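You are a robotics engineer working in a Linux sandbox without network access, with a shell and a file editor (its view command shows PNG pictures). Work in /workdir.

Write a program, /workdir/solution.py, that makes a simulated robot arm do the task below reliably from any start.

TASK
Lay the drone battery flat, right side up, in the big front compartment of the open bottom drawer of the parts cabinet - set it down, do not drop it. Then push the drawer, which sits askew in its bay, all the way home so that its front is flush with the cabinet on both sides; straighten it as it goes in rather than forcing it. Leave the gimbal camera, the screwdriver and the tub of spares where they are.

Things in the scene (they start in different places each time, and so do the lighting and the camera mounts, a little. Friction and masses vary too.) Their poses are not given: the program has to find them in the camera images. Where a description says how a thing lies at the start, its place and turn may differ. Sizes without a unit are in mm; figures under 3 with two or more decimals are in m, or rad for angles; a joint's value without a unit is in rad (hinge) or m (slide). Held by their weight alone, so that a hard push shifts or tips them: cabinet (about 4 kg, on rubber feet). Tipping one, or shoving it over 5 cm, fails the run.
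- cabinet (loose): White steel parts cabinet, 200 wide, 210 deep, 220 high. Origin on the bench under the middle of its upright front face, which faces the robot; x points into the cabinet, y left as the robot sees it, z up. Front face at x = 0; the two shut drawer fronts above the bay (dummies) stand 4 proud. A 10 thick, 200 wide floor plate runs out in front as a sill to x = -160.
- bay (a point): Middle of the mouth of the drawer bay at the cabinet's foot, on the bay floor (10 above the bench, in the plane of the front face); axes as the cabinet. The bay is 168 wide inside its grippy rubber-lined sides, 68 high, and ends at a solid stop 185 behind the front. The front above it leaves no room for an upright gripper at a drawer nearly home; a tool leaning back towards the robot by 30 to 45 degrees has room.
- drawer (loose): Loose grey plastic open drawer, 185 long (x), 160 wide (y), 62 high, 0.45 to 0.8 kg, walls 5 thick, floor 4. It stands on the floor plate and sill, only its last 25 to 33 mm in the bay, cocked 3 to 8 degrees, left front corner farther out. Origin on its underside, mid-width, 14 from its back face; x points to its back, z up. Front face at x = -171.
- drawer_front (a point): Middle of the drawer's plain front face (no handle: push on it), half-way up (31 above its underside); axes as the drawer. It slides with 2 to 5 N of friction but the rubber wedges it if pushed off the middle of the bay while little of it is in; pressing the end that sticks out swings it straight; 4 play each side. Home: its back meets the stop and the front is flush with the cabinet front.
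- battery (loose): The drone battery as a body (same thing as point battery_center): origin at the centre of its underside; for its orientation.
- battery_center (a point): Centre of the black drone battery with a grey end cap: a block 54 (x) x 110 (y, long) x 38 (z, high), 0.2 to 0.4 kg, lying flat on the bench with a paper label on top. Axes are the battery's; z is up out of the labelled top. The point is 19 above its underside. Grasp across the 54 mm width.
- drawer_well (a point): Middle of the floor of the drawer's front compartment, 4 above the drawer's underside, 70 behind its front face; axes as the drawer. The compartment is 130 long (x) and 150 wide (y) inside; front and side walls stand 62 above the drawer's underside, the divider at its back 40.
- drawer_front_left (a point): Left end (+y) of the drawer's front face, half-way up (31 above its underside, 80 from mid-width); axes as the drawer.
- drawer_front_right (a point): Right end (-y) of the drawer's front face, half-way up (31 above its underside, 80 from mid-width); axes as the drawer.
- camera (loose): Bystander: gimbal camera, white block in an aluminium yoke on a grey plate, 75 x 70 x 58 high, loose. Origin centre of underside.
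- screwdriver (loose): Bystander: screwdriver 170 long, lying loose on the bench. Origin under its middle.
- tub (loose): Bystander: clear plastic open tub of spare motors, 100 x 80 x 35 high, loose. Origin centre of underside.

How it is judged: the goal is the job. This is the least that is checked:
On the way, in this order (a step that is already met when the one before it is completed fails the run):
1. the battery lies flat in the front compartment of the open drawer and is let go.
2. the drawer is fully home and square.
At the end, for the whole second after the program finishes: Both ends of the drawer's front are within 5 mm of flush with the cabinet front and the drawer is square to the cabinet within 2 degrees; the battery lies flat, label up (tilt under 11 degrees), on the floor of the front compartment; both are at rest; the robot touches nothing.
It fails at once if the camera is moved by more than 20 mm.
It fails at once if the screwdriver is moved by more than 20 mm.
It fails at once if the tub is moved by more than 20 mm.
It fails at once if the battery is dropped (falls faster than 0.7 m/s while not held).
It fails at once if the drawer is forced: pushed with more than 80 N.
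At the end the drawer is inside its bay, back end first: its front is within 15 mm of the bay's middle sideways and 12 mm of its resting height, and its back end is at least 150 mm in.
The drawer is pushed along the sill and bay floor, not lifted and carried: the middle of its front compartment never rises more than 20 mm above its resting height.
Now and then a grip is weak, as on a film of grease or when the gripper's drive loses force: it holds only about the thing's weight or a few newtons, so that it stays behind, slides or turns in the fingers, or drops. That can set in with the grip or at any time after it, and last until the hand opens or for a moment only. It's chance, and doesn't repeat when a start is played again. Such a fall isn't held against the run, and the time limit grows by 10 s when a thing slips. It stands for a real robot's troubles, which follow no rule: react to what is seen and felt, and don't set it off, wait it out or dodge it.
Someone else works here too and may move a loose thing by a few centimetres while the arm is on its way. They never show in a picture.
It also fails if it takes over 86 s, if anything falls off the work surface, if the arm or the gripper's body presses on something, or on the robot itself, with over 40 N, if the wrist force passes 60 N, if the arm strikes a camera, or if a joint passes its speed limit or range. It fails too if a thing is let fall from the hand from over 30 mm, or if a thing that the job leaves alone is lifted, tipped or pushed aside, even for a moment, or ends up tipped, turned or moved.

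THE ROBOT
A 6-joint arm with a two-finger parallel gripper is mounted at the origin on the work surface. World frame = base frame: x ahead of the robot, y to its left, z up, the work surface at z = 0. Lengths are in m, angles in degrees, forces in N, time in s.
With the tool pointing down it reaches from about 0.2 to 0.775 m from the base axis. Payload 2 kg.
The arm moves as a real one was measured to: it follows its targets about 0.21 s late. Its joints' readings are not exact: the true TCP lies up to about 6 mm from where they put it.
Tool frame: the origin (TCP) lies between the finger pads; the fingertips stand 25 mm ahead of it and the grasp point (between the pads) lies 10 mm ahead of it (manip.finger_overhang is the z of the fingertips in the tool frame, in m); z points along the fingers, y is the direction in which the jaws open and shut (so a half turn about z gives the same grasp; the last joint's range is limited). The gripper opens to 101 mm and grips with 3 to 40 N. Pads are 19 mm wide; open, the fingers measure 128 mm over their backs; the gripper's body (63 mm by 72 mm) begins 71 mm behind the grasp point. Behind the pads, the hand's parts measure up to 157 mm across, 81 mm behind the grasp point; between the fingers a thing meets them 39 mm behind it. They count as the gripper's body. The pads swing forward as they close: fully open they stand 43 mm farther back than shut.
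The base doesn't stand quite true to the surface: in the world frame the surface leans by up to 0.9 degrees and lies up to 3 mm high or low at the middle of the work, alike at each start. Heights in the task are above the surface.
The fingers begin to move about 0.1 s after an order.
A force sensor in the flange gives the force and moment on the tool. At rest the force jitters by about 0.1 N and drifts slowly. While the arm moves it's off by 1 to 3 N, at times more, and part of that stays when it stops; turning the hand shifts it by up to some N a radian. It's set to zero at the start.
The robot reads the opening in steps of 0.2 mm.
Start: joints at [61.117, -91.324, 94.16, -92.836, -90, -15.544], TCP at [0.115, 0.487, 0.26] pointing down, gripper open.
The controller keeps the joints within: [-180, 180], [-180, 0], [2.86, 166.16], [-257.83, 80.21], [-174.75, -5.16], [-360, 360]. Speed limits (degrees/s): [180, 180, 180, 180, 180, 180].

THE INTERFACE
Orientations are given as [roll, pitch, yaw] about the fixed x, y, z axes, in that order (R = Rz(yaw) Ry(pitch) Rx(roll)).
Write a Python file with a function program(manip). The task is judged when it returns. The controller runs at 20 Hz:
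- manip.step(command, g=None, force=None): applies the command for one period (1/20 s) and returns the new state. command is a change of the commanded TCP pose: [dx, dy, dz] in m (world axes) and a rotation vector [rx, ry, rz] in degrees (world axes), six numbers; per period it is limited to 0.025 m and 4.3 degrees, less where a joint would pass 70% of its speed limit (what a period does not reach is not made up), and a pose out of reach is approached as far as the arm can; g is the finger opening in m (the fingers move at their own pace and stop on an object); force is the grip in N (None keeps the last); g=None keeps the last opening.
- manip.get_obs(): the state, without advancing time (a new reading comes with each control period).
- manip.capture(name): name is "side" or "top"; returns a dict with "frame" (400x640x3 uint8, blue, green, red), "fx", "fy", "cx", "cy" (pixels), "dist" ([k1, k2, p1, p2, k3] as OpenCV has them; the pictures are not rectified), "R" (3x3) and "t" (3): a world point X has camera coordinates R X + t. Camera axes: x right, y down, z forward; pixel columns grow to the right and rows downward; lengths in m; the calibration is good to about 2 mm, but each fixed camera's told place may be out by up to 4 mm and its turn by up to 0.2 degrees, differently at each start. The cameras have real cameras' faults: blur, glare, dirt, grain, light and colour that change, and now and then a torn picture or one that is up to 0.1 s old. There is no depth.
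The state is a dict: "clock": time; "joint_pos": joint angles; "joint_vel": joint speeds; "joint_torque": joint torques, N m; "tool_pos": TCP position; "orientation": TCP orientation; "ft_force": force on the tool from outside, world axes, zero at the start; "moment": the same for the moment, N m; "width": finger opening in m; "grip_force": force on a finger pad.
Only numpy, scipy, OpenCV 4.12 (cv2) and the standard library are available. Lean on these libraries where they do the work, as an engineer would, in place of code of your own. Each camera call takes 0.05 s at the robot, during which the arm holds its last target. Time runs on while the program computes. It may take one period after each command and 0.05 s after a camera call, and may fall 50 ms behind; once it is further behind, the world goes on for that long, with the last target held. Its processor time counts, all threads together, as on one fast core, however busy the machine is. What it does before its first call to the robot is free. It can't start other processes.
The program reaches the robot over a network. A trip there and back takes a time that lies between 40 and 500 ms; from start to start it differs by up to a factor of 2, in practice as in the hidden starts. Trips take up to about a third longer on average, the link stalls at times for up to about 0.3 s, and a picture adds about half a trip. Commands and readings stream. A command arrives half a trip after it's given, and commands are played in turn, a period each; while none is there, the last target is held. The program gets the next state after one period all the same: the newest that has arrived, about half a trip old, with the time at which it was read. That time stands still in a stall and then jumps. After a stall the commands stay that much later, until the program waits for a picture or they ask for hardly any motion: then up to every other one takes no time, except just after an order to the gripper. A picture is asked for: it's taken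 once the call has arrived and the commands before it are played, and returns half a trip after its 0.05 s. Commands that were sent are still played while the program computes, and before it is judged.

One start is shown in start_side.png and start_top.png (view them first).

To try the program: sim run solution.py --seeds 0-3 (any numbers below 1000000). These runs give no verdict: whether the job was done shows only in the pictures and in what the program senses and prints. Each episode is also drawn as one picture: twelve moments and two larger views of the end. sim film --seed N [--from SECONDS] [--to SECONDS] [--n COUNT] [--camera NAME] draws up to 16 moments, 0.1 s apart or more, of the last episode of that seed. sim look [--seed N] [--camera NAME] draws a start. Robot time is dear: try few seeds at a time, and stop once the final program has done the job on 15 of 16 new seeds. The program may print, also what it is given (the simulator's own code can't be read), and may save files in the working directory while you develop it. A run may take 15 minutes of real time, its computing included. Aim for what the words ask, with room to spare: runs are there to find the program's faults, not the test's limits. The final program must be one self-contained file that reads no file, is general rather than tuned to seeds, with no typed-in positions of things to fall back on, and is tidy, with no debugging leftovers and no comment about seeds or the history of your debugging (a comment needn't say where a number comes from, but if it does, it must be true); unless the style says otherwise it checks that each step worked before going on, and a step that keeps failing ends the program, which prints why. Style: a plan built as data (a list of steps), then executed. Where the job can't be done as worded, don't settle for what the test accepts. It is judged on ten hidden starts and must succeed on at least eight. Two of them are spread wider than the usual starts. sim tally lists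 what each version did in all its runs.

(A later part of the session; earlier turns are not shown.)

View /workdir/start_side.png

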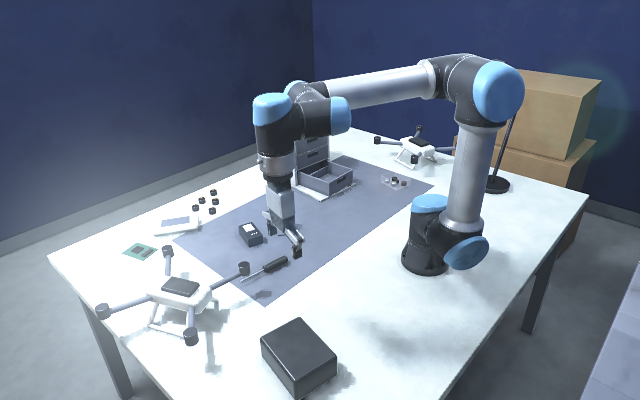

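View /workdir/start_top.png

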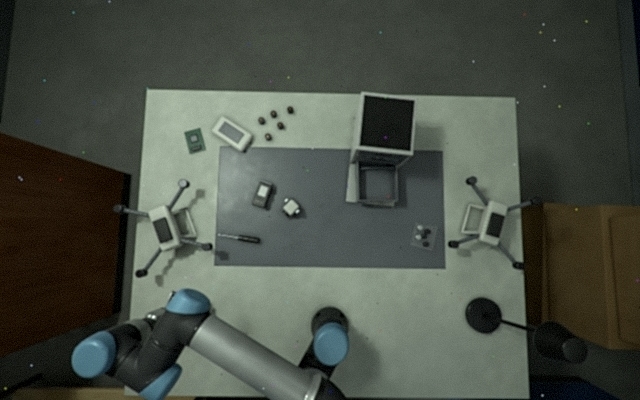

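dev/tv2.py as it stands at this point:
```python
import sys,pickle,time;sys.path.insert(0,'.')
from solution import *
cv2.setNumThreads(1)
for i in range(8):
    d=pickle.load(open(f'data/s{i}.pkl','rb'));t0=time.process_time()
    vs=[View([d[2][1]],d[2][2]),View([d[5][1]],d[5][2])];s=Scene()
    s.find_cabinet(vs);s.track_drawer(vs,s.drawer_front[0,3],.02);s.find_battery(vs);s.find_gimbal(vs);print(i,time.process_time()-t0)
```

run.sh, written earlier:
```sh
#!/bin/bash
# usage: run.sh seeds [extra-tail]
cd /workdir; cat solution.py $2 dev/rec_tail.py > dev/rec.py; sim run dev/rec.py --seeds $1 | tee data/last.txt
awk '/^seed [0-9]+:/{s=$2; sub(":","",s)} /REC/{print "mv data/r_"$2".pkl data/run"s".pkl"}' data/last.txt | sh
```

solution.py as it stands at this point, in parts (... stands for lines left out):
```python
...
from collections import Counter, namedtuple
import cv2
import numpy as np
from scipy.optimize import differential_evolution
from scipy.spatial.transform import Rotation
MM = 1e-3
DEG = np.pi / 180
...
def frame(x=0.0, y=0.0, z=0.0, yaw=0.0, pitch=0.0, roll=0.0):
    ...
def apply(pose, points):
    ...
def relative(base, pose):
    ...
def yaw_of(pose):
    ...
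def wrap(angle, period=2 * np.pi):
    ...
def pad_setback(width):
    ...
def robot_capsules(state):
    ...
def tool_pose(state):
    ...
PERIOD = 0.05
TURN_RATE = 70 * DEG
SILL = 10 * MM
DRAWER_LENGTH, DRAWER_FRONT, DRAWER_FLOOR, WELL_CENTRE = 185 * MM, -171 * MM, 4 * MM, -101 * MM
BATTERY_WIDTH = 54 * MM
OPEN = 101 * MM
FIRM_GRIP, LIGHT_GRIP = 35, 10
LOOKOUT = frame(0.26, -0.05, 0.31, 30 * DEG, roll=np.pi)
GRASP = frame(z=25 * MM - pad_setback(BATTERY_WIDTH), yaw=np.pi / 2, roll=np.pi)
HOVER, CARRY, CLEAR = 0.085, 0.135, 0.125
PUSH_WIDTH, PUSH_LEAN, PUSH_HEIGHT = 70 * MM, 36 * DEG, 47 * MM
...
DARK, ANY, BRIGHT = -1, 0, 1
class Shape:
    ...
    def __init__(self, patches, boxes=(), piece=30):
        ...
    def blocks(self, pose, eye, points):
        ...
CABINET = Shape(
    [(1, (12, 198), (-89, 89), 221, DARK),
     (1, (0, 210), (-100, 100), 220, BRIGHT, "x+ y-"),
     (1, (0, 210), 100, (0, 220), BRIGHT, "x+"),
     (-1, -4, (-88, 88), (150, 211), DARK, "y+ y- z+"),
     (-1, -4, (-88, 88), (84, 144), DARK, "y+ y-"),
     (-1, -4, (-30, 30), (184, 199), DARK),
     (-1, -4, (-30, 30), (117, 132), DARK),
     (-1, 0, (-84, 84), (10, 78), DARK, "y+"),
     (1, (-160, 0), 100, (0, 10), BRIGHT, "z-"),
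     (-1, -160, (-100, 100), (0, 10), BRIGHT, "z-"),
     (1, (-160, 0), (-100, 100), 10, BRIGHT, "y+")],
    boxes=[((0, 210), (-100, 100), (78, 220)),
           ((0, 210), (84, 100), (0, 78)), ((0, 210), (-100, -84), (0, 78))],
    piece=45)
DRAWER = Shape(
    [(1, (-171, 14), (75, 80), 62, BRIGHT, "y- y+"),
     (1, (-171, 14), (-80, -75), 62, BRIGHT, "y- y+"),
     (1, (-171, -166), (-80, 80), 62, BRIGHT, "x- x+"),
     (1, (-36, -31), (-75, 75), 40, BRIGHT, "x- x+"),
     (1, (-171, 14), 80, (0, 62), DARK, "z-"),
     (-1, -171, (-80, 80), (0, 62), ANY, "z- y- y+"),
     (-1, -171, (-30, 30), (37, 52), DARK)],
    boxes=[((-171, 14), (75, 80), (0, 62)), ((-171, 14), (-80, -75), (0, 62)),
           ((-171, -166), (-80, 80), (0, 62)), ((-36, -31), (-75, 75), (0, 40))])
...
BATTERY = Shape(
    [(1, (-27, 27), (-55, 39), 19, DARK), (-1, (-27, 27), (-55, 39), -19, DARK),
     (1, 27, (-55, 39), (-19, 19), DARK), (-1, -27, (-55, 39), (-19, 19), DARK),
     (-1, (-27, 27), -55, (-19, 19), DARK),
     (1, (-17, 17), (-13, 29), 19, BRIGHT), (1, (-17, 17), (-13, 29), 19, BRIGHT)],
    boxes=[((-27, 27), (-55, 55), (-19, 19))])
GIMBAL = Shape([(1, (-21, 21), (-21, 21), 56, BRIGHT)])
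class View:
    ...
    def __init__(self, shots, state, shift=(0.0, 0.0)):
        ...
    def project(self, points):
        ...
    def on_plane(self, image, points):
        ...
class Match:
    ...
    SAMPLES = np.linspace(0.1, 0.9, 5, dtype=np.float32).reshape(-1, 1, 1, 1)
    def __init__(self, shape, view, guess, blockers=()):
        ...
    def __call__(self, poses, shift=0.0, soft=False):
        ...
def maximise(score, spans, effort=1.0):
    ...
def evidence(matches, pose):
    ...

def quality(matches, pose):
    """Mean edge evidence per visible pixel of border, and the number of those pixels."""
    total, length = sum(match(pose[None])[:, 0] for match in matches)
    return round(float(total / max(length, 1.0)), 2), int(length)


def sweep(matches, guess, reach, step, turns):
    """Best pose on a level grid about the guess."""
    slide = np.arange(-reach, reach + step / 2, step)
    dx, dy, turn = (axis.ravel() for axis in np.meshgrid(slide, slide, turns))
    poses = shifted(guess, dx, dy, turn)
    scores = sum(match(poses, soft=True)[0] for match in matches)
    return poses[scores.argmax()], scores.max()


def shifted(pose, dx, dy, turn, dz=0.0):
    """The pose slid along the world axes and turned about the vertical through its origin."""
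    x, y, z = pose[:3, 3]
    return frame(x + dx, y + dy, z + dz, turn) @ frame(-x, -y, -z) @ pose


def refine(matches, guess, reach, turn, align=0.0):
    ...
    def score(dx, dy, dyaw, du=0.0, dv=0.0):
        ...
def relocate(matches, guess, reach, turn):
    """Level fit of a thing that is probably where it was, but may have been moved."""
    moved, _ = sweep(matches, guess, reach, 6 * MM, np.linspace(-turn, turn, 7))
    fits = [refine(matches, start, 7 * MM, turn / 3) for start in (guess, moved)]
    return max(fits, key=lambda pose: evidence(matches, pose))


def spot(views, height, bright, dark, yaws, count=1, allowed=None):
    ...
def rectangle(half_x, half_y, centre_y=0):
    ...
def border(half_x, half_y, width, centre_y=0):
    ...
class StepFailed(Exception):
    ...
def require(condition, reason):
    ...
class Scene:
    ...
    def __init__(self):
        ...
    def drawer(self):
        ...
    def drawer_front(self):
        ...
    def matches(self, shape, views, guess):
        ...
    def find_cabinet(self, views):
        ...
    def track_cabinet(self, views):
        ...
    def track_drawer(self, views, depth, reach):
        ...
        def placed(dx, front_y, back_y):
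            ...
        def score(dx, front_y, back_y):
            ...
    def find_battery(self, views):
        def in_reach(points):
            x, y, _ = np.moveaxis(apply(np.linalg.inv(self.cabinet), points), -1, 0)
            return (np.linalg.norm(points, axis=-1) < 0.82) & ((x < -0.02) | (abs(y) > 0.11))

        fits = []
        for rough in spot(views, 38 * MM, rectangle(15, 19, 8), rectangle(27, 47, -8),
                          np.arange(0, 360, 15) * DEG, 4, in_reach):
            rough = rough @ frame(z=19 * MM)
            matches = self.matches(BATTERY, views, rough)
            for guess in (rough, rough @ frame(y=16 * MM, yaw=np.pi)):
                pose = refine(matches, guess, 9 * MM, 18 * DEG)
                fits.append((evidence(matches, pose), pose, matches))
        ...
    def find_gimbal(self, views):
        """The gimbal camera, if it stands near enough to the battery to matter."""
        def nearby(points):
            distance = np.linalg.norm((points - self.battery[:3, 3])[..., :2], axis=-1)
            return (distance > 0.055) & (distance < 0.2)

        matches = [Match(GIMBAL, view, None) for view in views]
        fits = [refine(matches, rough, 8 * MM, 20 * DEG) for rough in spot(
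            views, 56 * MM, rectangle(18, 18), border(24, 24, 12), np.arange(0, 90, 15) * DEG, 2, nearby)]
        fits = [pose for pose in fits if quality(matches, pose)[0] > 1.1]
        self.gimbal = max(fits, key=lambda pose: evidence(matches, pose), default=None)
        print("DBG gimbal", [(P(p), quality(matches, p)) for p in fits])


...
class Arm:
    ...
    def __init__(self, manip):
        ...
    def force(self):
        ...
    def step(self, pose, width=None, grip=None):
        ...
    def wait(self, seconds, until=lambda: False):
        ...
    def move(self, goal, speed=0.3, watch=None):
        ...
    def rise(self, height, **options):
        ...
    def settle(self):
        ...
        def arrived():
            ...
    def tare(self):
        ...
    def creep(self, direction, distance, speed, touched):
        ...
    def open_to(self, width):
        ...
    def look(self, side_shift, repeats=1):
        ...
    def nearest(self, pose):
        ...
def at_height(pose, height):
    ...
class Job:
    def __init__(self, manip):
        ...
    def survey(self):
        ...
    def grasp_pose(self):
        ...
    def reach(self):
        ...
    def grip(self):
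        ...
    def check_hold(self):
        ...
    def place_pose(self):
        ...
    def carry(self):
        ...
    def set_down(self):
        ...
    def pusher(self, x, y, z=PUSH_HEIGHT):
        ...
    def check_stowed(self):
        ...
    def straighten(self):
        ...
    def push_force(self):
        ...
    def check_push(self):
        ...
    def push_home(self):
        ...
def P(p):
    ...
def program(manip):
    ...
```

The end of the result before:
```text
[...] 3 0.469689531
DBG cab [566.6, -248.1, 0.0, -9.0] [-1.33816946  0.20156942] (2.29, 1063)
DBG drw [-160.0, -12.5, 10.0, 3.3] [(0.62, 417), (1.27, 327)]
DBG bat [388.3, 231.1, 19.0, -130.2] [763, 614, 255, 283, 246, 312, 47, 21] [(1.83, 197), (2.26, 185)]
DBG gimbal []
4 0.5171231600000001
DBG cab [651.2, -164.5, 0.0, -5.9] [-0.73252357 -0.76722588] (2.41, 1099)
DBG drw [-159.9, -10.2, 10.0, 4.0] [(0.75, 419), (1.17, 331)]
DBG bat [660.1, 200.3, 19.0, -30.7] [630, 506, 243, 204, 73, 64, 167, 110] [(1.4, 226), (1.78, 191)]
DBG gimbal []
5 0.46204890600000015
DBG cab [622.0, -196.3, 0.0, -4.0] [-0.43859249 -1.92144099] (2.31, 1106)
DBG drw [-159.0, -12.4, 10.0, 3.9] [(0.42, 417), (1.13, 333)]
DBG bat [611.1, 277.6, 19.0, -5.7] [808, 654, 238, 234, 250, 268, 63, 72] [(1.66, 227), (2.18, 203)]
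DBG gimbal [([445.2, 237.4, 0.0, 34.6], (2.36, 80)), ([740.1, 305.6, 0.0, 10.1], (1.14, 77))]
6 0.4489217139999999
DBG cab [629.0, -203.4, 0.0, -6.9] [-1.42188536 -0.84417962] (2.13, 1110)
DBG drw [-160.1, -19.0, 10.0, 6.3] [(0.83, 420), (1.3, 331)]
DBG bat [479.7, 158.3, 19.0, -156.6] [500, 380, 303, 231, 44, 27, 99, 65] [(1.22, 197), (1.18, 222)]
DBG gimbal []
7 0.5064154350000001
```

```bash
cd /workdir; python3 - <<'E'
s=open('solution.py').read()
a=s.index('def sweep(');b=s.index('def shifted(')
s=s[:a]+'''def sweep(matches, guess, reach, step, turns, offset=np.eye(4)):
    """Best pose on a level grid about the guess; the thing lies at offset from the pivot."""
    slide = np.arange(-reach, reach + step / 2, step)
    dx, dy, turn = (axis.ravel() for axis in np.meshgrid(slide, slide, turns))
    poses = shifted(guess, dx, dy, turn) @ offset
    return poses[sum(match(poses, soft=True)[0] for match in matches).argmax()]


'''+s[b:]
s=s.replace("moved, _ = sweep","moved = sweep")
s=s.replace('''            rough = rough @ frame(z=19 * MM)
            matches = self.matches(BATTERY, views, rough)
            for guess in (rough, rough @ frame(y=16 * MM, yaw=np.pi)):
                pose = refine(matches, guess, 9 * MM, 18 * DEG)
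''','''            label = rough @ frame(y=8 * MM, z=19 * MM)
            matches = self.matches(BATTERY, views, label)
            rough = sweep(matches, label, 8 * MM, 4 * MM, np.arange(0, 360, 10) * DEG, frame(y=-8 * MM))
            for guess in (rough, rough @ frame(y=16 * MM, yaw=np.pi)):
                pose = refine(matches, guess, 6 * MM, 10 * DEG)
''')
s=s.replace("* DEG, 2, nearby)]","* DEG, 4, nearby)]").replace("if quality(matches, pose)[0] > 1.1]","if quality(matches, pose)[0] > 1.45]")
open('solution.py','w').write(s)
E
OMP_NUM_THREADS=1 python3 dev/tv2.py | grep -v 'cab\|drw'; dev/run.sh 0
```

```text
DBG bat [674.9, 243.1, 19.0, -174.3] [691, 505, 261, 197, 218, 105, 79, 84] [(1.56, 198), (1.75, 229)]
DBG gimbal [([510.5, 229.7, 0.0, -19.9], (1.77, 79))]
0 0.529941843
DBG bat [477.4, 118.8, 19.0, 34.9] [700, 595, 284, 256, 207, 124, 270, 191] [(1.86, 195), (2.09, 162)]
DBG gimbal []
1 0.5601357960000001
DBG bat [537.6, 399.6, 19.0, 44.7] [673, 598, 372, 253, 119, 27, 292, 217] [(1.57, 230), (1.79, 185)]
DBG gimbal [([464.2, 268.4, 0.0, 13.6], (2.29, 81))]
2 0.5375176779999999
DBG bat [508.2, 334.2, 19.0, 164.9] [768, 622, 303, 199, 112, 106, 271, 214] [(1.77, 195), (1.7, 255)]
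DBG gimbal [([513.2, 202.2, 0.0, 37.3], (2.2, 76))]
3 0.5269400630000001
DBG bat [388.2, 230.7, 19.0, -129.7] [763, 613, 293, 263, 323, 239, 79, 26] [(1.83, 197), (1.77, 237)]
DBG gimbal []
4 0.5572893920000004
DBG bat [660.0, 200.4, 19.0, -30.4] [630, 506, 236, 207, 95, 77, 201, 120] [(1.4, 226), (1.78, 191)]
DBG gimbal []
5 0.5040334849999999
DBG bat [611.2, 277.9, 19.0, -5.5] [808, 654, 301, 295, 273, 174, 100, 91] [(1.66, 227), (2.18, 203)]
DBG gimbal [([445.5, 237.8, 0.0, 35.6], (2.32, 80))]
6 0.5513209900000002
DBG bat [484.4, 159.1, 19.0, 162.2] [697, 560, 316, 245, 53, 29, 123, 86] [(1.74, 197), (1.51, 237)]
DBG gimbal [([598.5, 321.6, 0.0, 8.6], (1.83, 79))]
7 0.5614484959999997
seed 0: ran (39.1 s, 1.39 s of it while the program computed)
  peaks (forces smoothed over 0.04 s; joint_speed as a share of its limit): {'wrist_N': 35.13, 'joint_speed': 0.56}
  printed:
    survey 0.0
    DBG cab [661.3, -63.5, 0.0, -10.5] [1.28131009 1.01472447] (2.61, 1074)
    DBG drw [-156.0, -17.6, 10.0, 5.8] [(0.62, 379), (1.27, 349)]
    DBG bat [675.0, 243.0, 19.0, -174.6] [693, 507, 267, 199, 215, 102, 83, 82] [(1.57, 198), (1.76, 229)]
    DBG gimbal [([510.7, 230.0, 0.0, -19.8], (1.8, 79))]
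    reach 2.8
    DBG hover [675.1, 243.1, 19.0, -175.8] [(0.0, 0), (1.78, 229)]
    grip 6.4
    DBG grip 0.053303 40.07277309894562 [-1.635236   -0.71522191  3.25797018]
    carry 9.1
    DBG cab [661.2, -62.5, 0.0, -10.6] [(2.93, 354), (2.56, 424)]
    DBG drw [-157.9, -20.0, 10.0, 6.8] [(0.05, 51), (1.28, 330)]
    DBG inhand [ -3.9 -20.   -1.6  20. ] [(2.28, 9), (0.9, 149)]
    set_down 13.6
    DBG down True [-0.13338608  0.05497654  0.35496017] 13.996976763010025
    check_stowed 19.1
    DBG cab [661.0, -63.4, 0.0, -10.4] [(2.71, 545), (2.51, 517)]
    DBG drw [-156.7, -18.9, 10.0, 6.7] [(0.86, 423), (1.18, 234)]
    DBG stowed [8.5, -12.0, 0.0, 6.6] [(1.7, 200), (1.43, 129)]
    straighten 22.5
    DBG cab [661.3, -63.1, 0.0, -10.4] [(2.74, 516), (2.56, 519)]
    DBG drw [-124.0, -0.2, 10.0, -0.1] [(0.58, 253), (1.39, 176)]
    DBG tip error -0.0022913029969737764
    push_home 28.8
    DBG home True [ 4.20189608 -0.24193777 -4.85207095] [2.3, 8.0, -2.1, -0.0]
    DBG cab [661.9, -63.9, 0.0, -10.3] [(2.68, 515), (2.54, 517)]
    DBG drw [0.9, 4.5, 10.0, -1.5] [(0.76, 161), (0.88, 135)]
    REC 32973
seed 0 drawn, picture: /workdir/pics/film_12_0.png
1 run
```

View /workdir/pics/film_12_0.png

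```bash
cd /workdir; cat > dev/show.py <<'E'
import sys,pickle,cv2,numpy as np
# forces over time + captured frames of a recorded run
log=pickle.load(open(f'data/run{sys.argv[1]}.pkl','rb'))
st=[x[1] for x in log if x[0]=='step']
t=np.array([s['clock'] for s in st]);F=np.array([s['ft_force'] for s in st]);W=1800
im=np.full((500,W,3),255,np.uint8);X=lambda t_:t_/t[-1]*(W-40)+30
for f in range(-40,41,10): cv2.line(im,(0,250-6*f),(W,250-6*f),(220,)*3);cv2.putText(im,str(f),(0,250-6*f),0,.4,0)
for k in range(0,int(t[-1]),2): cv2.line(im,(int(X(k)),0),(int(X(k)),500),(220,)*3);cv2.putText(im,str(k),(int(X(k)),495),0,.4,0)
for y,c in ((F[:,0],(0,0,255)),(F[:,1],(0,160,0)),(F[:,2],(255,0,0)),([s['grip_force'] for s in st],(0,180,255)),([s['width']*400 for s in st],(150,150,150))):
    cv2.polylines(im,[np.c_[X(t),250-6*np.array(y)].astype(np.int32)],False,c,1,cv2.LINE_AA)
cv2.imwrite('pics/f.png',im)
caps=[x for x in log if x[0]=='cap'];T=[]
sel=[int(a) for a in sys.argv[2:]] or range(len(caps))
for i in sel:
    x=caps[i];f=x[1]['frame'];f=f[95:265,215:455] if x[2]=='top' else f[110:280,195:435]
    f=np.clip(f*max(1,90/np.median(f)),0,255).astype(np.uint8)
    T.append(cv2.putText(cv2.resize(f,None,fx=2 if len(sel)>4 else 4,fy=2 if len(sel)>4 else 4,interpolation=cv2.INTER_CUBIC),str(i),(5,20),0,.7,(0,0,255),2))
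n=4 if len(sel)>4 else 2
while len(T)%n:T.append(0*T[0])
cv2.imwrite('pics/c.png',np.vstack([np.hstack(T[i:i+n]) for i in range(0,len(T),n)]))
E
python3 dev/show.py 0
```

View /workdir/pics/f.png

View /workdir/pics/c.png

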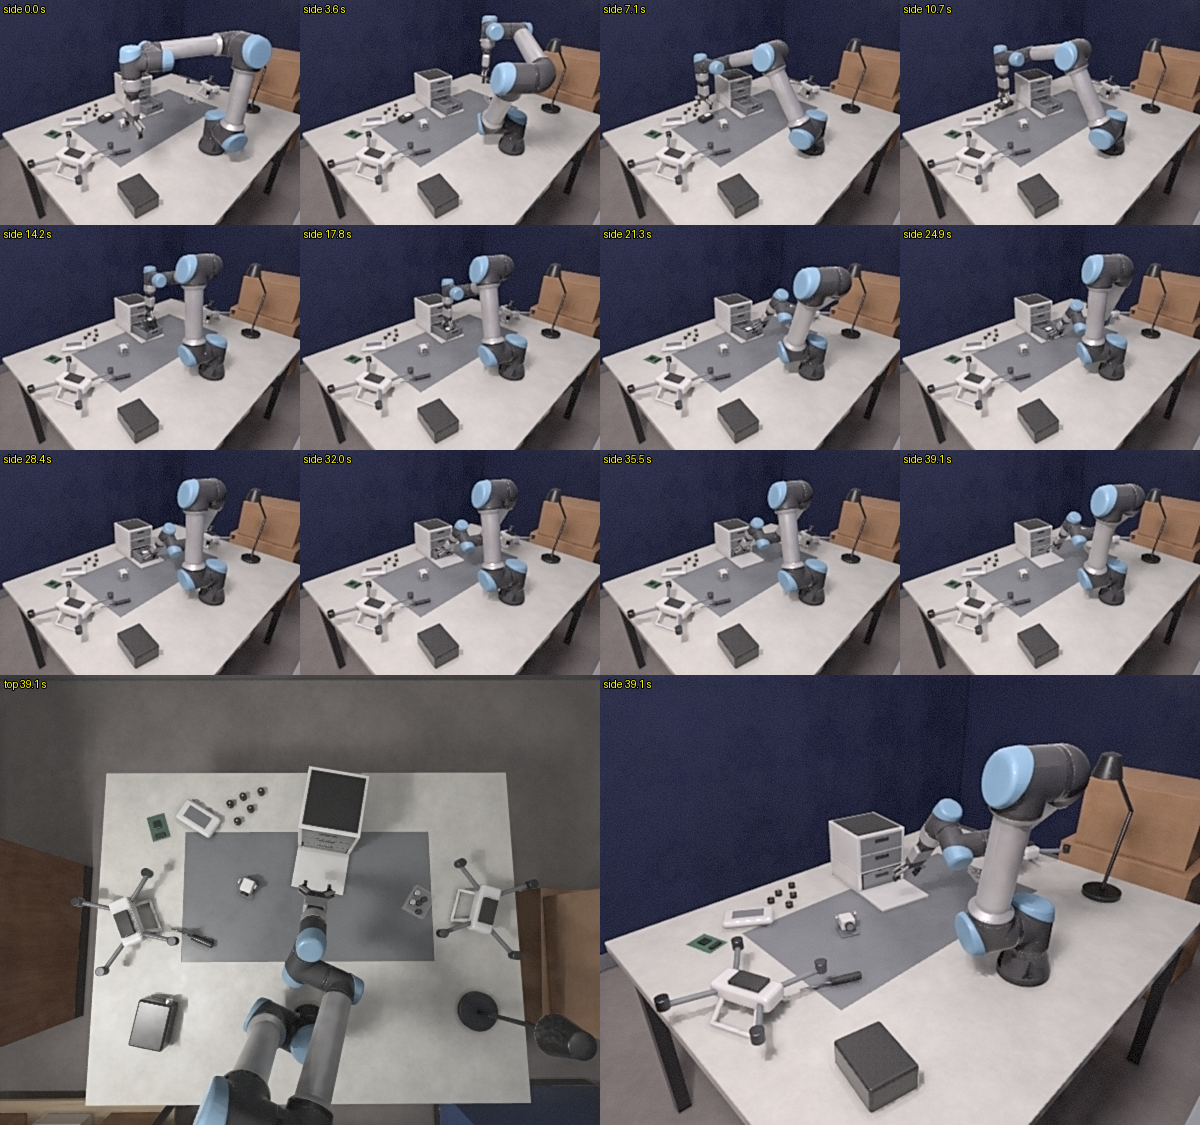

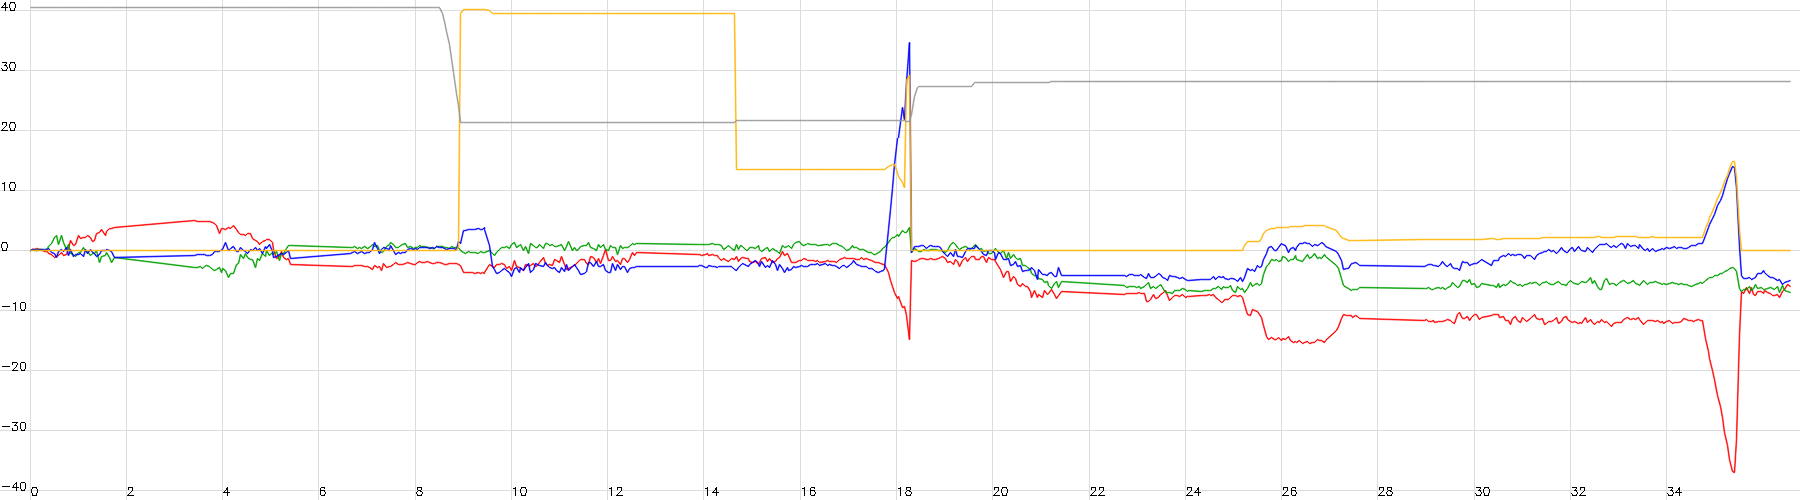

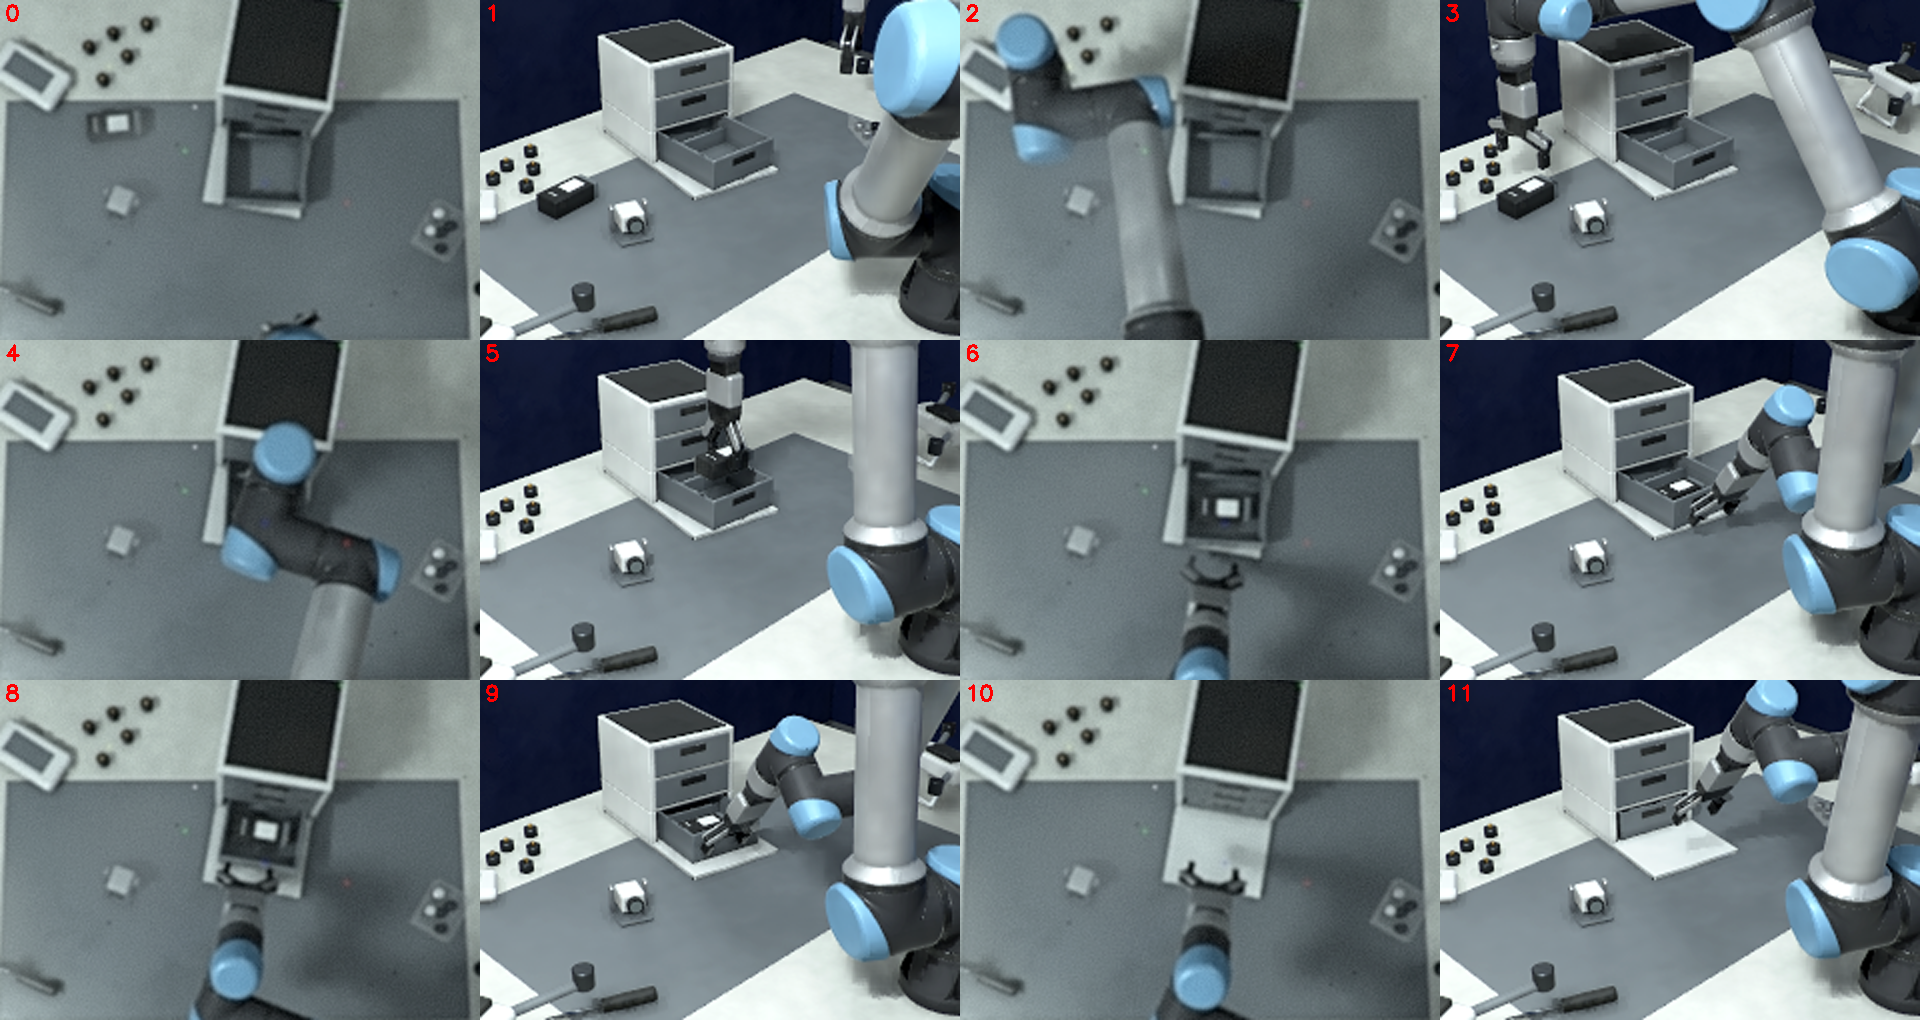

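```bash
cd /workdir; python3 - <<'E'
import pickle,cv2,numpy as np
log=pickle.load(open('data/run0.pkl','rb'));c=[x[1]['frame'] for x in log if x[0]=='cap']
def z(f,x,y): return cv2.resize(np.clip(f[y:y+70,x:x+80]*1.6,0,255).astype(np.uint8),None,fx=8,fy=8,interpolation=cv2.INTER_CUBIC)
cv2.imwrite('pics/a.png',np.vstack([np.hstack([z(c[5],280,140),z(c[6],305,145),z(c[7],280,145)]),np.hstack([z(c[3],200,160),z(c[10],305,130),z(c[11],270,140)])]))
st=[x for x in log if x[0]=='step']
for x in st:
    o=x[1]
    if 17.6<o['clock']<18.6 or 34.6<o['clock']<35.7: print(round(o['clock'],2),np.round(o['tool_pos']*1e3,2),np.round(o['ft_force'],1),round(o['grip_force'],1),round(o['width']*1e3,1),np.round(x[2][:3]*1e3,2),x[3],x[4])
print(st[-1][1]['joint_pos'])
E
```

View /workdir/pics/a.png

```text
17.62 [575.88 -57.94  50.5 ] [-2.  -0.3 -3.7] 13.4 53.9 [ 0.   0.  -0.3] None None
17.68 [575.88 -57.94  50.15] [-2.3 -0.3 -3.6] 13.4 53.9 [ 0.   0.  -0.3] None None
17.73 [575.89 -57.94  49.86] [-2.3  0.4 -3.5] 13.4 53.9 [ 0.   0.  -0.3] None None
17.76 [575.88 -57.94  49.66] [-2.4  0.5 -3. ] 13.4 53.9 [ 0.   0.  -0.3] None None
17.82 [575.94 -57.95  49.38] [-3.8  1.3  3.5] 14.0 53.9 [ 0.   0.  -0.3] None None
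17.88 [576.04 -57.98  49.32] [-5.2  1.7  6.8] 14.2 53.9 [0. 0. 0.] 0.068 35
17.92 [576.11 -58.    49.27] [-6.1  2.1 10.3] 14.3 53.9 [0. 0. 0.] None None
17.97 [576.2  -58.03  49.21] [-7.1  2.1 14.2] 14.2 53.9 [0. 0. 0.] None None
18.02 [576.3  -58.05  49.12] [-8.1  2.6 18.5] 12.9 53.9 [0. 0. 0.] None None
18.05 [576.31 -58.06  49.06] [-7.7  2.3 18.8] 12.2 53.9 [0. 0. 0.] None None
18.12 [576.46 -58.1   48.94] [-9.6  3.2 23.7] 11.3 53.9 [0. 0. 0.] None None
18.16 [576.55 -58.13  48.84] [-9.5  2.9 21.8] 10.5 54.1 [0. 0. 0.] None None
18.21 [576.68 -58.18  48.77] [-10.9   2.8  27.9] 28.3 53.6 [0. 0. 0.] None None
18.27 [576.73 -58.2   48.7 ] [-14.9   3.8  34.7] 29.0 53.6 [0. 0. 0.] None None
18.32 [576.61 -58.13  48.02] [-1.8 -0.5 -0.5] 0.0 56.6 [0. 0. 0.] None None
18.38 [576.14 -58.01  46.8 ] [-1.9  0.2  0.5] 0.0 63.9 [0. 0. 0.] None None
18.43 [576.07 -58.    46.45] [-1.8 -0.   0.6] 0.0 67.8 [0. 0. 0.] None None
18.46 [576.07 -58.    46.35] [-1.6 -0.2  0.5] 0.0 68.0 [0.   0.   0.36] None None
18.52 [576.06 -58.    46.23] [-1.4 -0.2  0.7] 0.0 68.0 [0.   0.   1.59] None None
18.57 [576.06 -58.    46.18] [-1.5  0.   0.8] 0.0 68.0 [0.  0.  3.7] None None
34.65 [646.12 -52.15  49.58] [-11.7  -5.6   1. ] 2.2 70.1 [ 0.1  -0.02  0.  ] None None
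34.7 [646.23 -52.17  49.58] [-11.8  -5.4   1.1] 2.2 70.1 [ 0.1  -0.02  0.  ] None None
34.73 [646.29 -52.18  49.58] [-11.8  -5.6   1. ] 2.2 70.1 [ 0.1  -0.02  0.  ] None None
34.8 [646.37 -52.2   49.55] [-14.7  -5.    2.4] 3.6 70.1 [ 0.1  -0.02  0.  ] None None
34.86 [646.44 -52.2   49.54] [-16.9  -4.7   3.8] 4.8 70.1 [ 0.1  -0.02  0.  ] None None
34.89 [646.47 -52.22  49.53] [-18.1  -4.6   4.3] 5.4 70.1 [ 0.1  -0.02  0.  ] None None
34.95 [646.53 -52.24  49.51] [-20.1  -4.7   5.3] 6.4 70.1 [ 0.1  -0.02  0.  ] None None
34.99 [646.57 -52.25  49.49] [-21.6  -4.3   6. ] 7.2 70.1 [-0.18  0.01  0.04] None None
35.06 [646.64 -52.28  49.48] [-24.3  -4.2   7.4] 8.5 70.2 [-0.79  0.04  0.18] None None
35.11 [646.69 -52.3   49.46] [-26.   -3.9   8.2] 9.5 70.2 [-1.83  0.08  0.41] None None
35.15 [646.73 -52.31  49.45] [-28.   -3.9   9. ] 10.4 70.2 [-3.05  0.14  0.68] None None
35.2 [646.78 -52.33  49.44] [-30.4  -3.6  10.3] 11.4 70.2 [-4.09  0.18  0.91] None None
35.25 [646.83 -52.35  49.43] [-32.6  -3.5  11.8] 12.5 70.2 [-4.7   0.21  1.04] None None
35.3 [646.87 -52.36  49.41] [-34.9  -3.2  12.7] 13.6 70.2 [-4.87  0.22  1.08] None None
35.36 [646.92 -52.37  49.4 ] [-36.9  -3.   13.9] 14.7 70.2 [-4.87  0.22  1.08] None None
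35.4 [646.92 -52.37  49.39] [-37.   -3.1  13.8] 14.8 70.2 [-4.87  0.22  1.08] None None
35.45 [646.84 -52.41  49.44] [-31.5  -3.6  10.4] 12.0 70.2 [-4.87  0.22  1.08] None None
35.51 [646.48 -52.41  49.61] [-14.3  -6.4   0.5] 3.5 70.2 [-4.87  0.22  1.08] None None
35.56 [645.56 -52.32  49.8 ] [-7.  -7.  -4.2] 0.0 70.1 [-4.87  0.22  1.08] None None
35.6 [644.12 -52.26  50.06] [-7.3 -6.5 -4.7] 0.0 70.1 [-4.7   0.21  1.04] None None
35.66 [641.12 -52.14  50.68] [-6.2 -6.5 -4.7] 0.0 70.1 [-4.09  0.18  0.91] None None
[ -21.83450484  -81.31027417  135.7889348  -179.88766282  -83.32135603
 -189.27477416]
```

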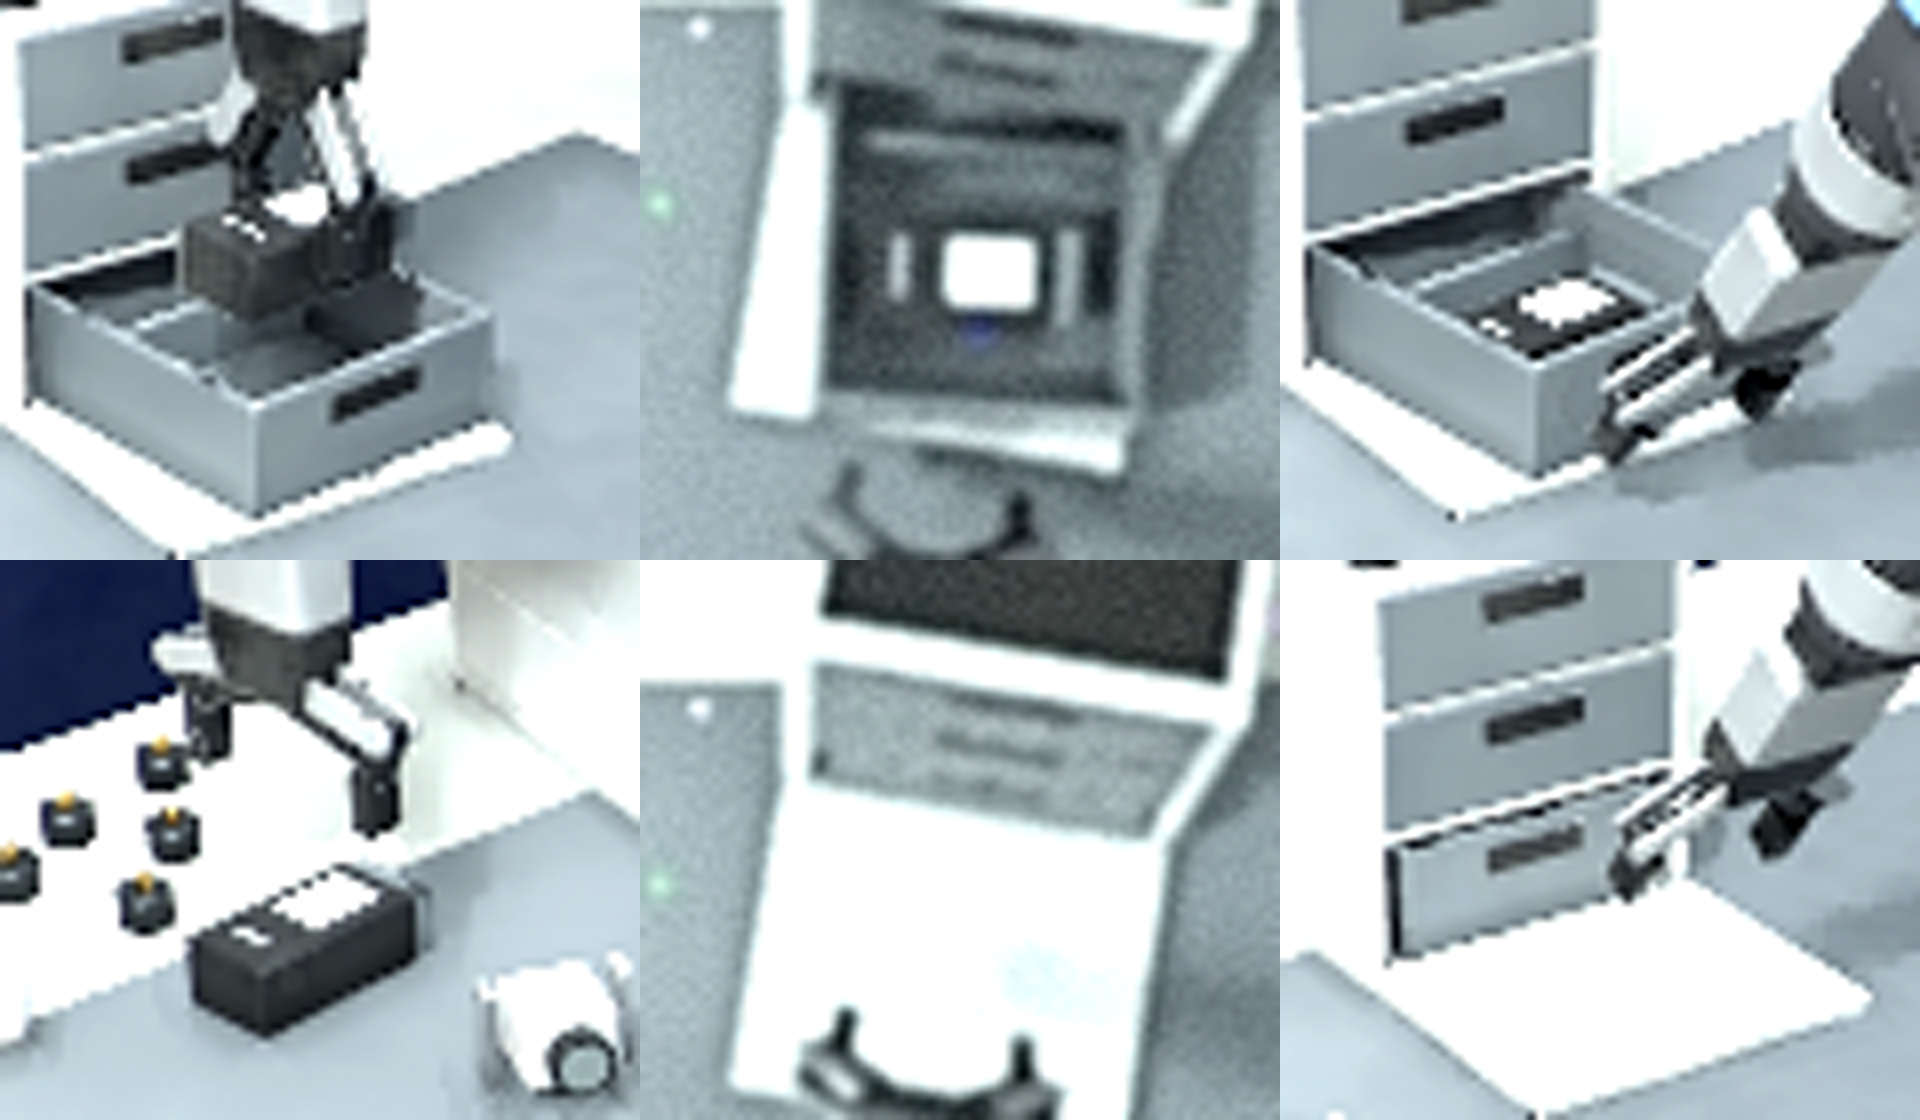

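```bash
cd /workdir; cat > dev/ik.py <<'E'
import sys,pickle;sys.path.insert(0,'.')
from solution import *
from scipy.optimize import least_squares
links=[(0.1625,0,90),(0,-0.425,0),(0,-0.3922,0),(0.1333,0,90),(0.0997,0,-90),(0.0996,0,0)]
def fk(q):
    T=frame(yaw=np.pi)
    for a,(d,l,t) in zip(q,links): T=T@frame(z=d,yaw=a*DEG)@frame(x=l,roll=t*DEG)
    return T
log=pickle.load(open('data/run0.pkl','rb'));st=[x[1] for x in log if x[0]=='step']
TT=relative(fk(st[0]['joint_pos']),tool_pose(st[0]));print(np.round(TT,4),np.round(relative(fk(st[-1]['joint_pos']),tool_pose(st[-1]))[:3,3],4))
def ik(T,q):
    def r(q):
        E=relative(T,fk(q)@TT);return np.r_[E[:3,3],.2*Rotation.from_matrix(E[:3,:3]).as_rotvec()]
    s=least_squares(r,q);return s.x,np.abs(s.fun).max()
for lean in (36,20):
 for cx,cy,yaw in [(.66,-.06,-10),(.6,-.06,0),(.56,-.06,0),(.56,-.05,-12),(.56,-.06,12),(.56,-.25,12),(.52,-.03,0),(.52,-.15,-15),(.52,-.3,18),(.74,-.3,18)]:
    T=frame(cx,cy,0,yaw*DEG)@frame(-.195,-.015,.047,pitch=-lean*DEG,roll=np.pi)@frame(x=-.0095,z=-.0096)
    q,e=ik(T,[-30,-80,135,-180,-85,-190])
    caps=robot_capsules(dict(joint_pos=q,tool_pos=T[:3,3],orientation=Rotation.from_matrix(T[:3,:3]).as_euler('xyz',degrees=True),width=.07))
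    d=min((np.linalg.norm(np.linspace(*caps[i][:2],15)[:,None]-np.linspace(*caps[j][:2],15),axis=-1).min()-caps[i][2]-caps[j][2],i,j) for i in(0,1,2) for j in (5,6,7,8))
    print(lean,cx,cy,yaw,np.round(q),round(e,4),np.round(d,3))
E
python3 dev/ik.py
```

```text
[[ 0.000e+00  1.000e+00 -0.000e+00 -6.000e-04]
 [-1.000e+00  0.000e+00 -0.000e+00 -3.000e-04]
 [-0.000e+00  0.000e+00  1.000e+00  2.084e-01]
 [ 0.000e+00  0.000e+00  0.000e+00  1.000e+00]] [0.0007 0.0007 0.2084]
36 0.66 -0.06 -10 [ -31.  -94.  156. -186.  -78.  -17.] 0.0 [0.016 2.    6.   ]
36 0.6 -0.06 0 [ -56. -115.  162. -159.  -61.  -51.] 0.0 [-0.029  2.     6.   ]
36 0.56 -0.06 0 [ -70. -139.  164. -129.  -57.  -65.] 0.0 [-0.038  2.     6.   ]
36 0.56 -0.05 -12 [ -44. -132.  168. -158.  -72.  -27.] 0.0 [-0.068  2.     6.   ]
36 0.56 -0.06 12 [ -74. -120.  157. -130.  -54.  -86.] 0.0 [0.006 2.    6.   ]
36 0.56 -0.25 12 [ -82.  -90.  137. -133.  -54.  -95.] 0.0 [0.119 2.    6.   ]
36 0.52 -0.03 0 [ -94. -181.  159.  -64.  -54.  -95.] 0.0 [-0.049  1.     7.   ]
36 0.52 -0.15 -15 [ -85. -166.  165. -103.  -57.  -66.] 0.0 [-0.03  2.    6.  ]
36 0.52 -0.3 18 [ -87.  -82.  125. -122.  -55. -109.] 0.0 [0.171 2.    6.   ]
36 0.74 -0.3 18 [ -63.  -66.  109. -139.  -55.  -79.] 0.0 [0.225 2.    6.   ]
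20 0.66 -0.06 -10 [ -26.  -97.  141. -154.  -85.  -15.] 0.0 [0.096 2.    6.   ]
20 0.6 -0.06 0 [ -41. -108.  148. -145.  -77.  -40.] 0.0 [0.059 2.    6.   ]
20 0.56 -0.06 0 [ -48. -118.  152. -138.  -75.  -46.] 0.0 [0.035 2.    6.   ]
20 0.56 -0.05 -12 [ -32. -118.  154. -144.  -83.  -19.] 0.0 [0.025 2.    6.   ]
20 0.56 -0.06 12 [ -56. -112.  147. -134.  -72.  -66.] 0.0 [0.063 2.    6.   ]
20 0.56 -0.25 12 [ -71.  -91.  130. -132.  -70.  -82.] 0.0 [0.15 2.   6.  ]
20 0.52 -0.03 0 [ -51. -134.  156. -125.  -75.  -50.] 0.0 [0.013 2.    6.   ]
20 0.52 -0.15 -15 [ -57. -127.  155. -134.  -77.  -40.] 0.0 [0.017 2.    6.   ]
20 0.52 -0.3 18 [ -78.  -84.  122. -126.  -70.  -96.] 0.0 [0.182 2.    6.   ]
20 0.74 -0.3 18 [ -55.  -66.  101. -130.  -71.  -72.] 0.0 [0.239 2.    6.   ]
```

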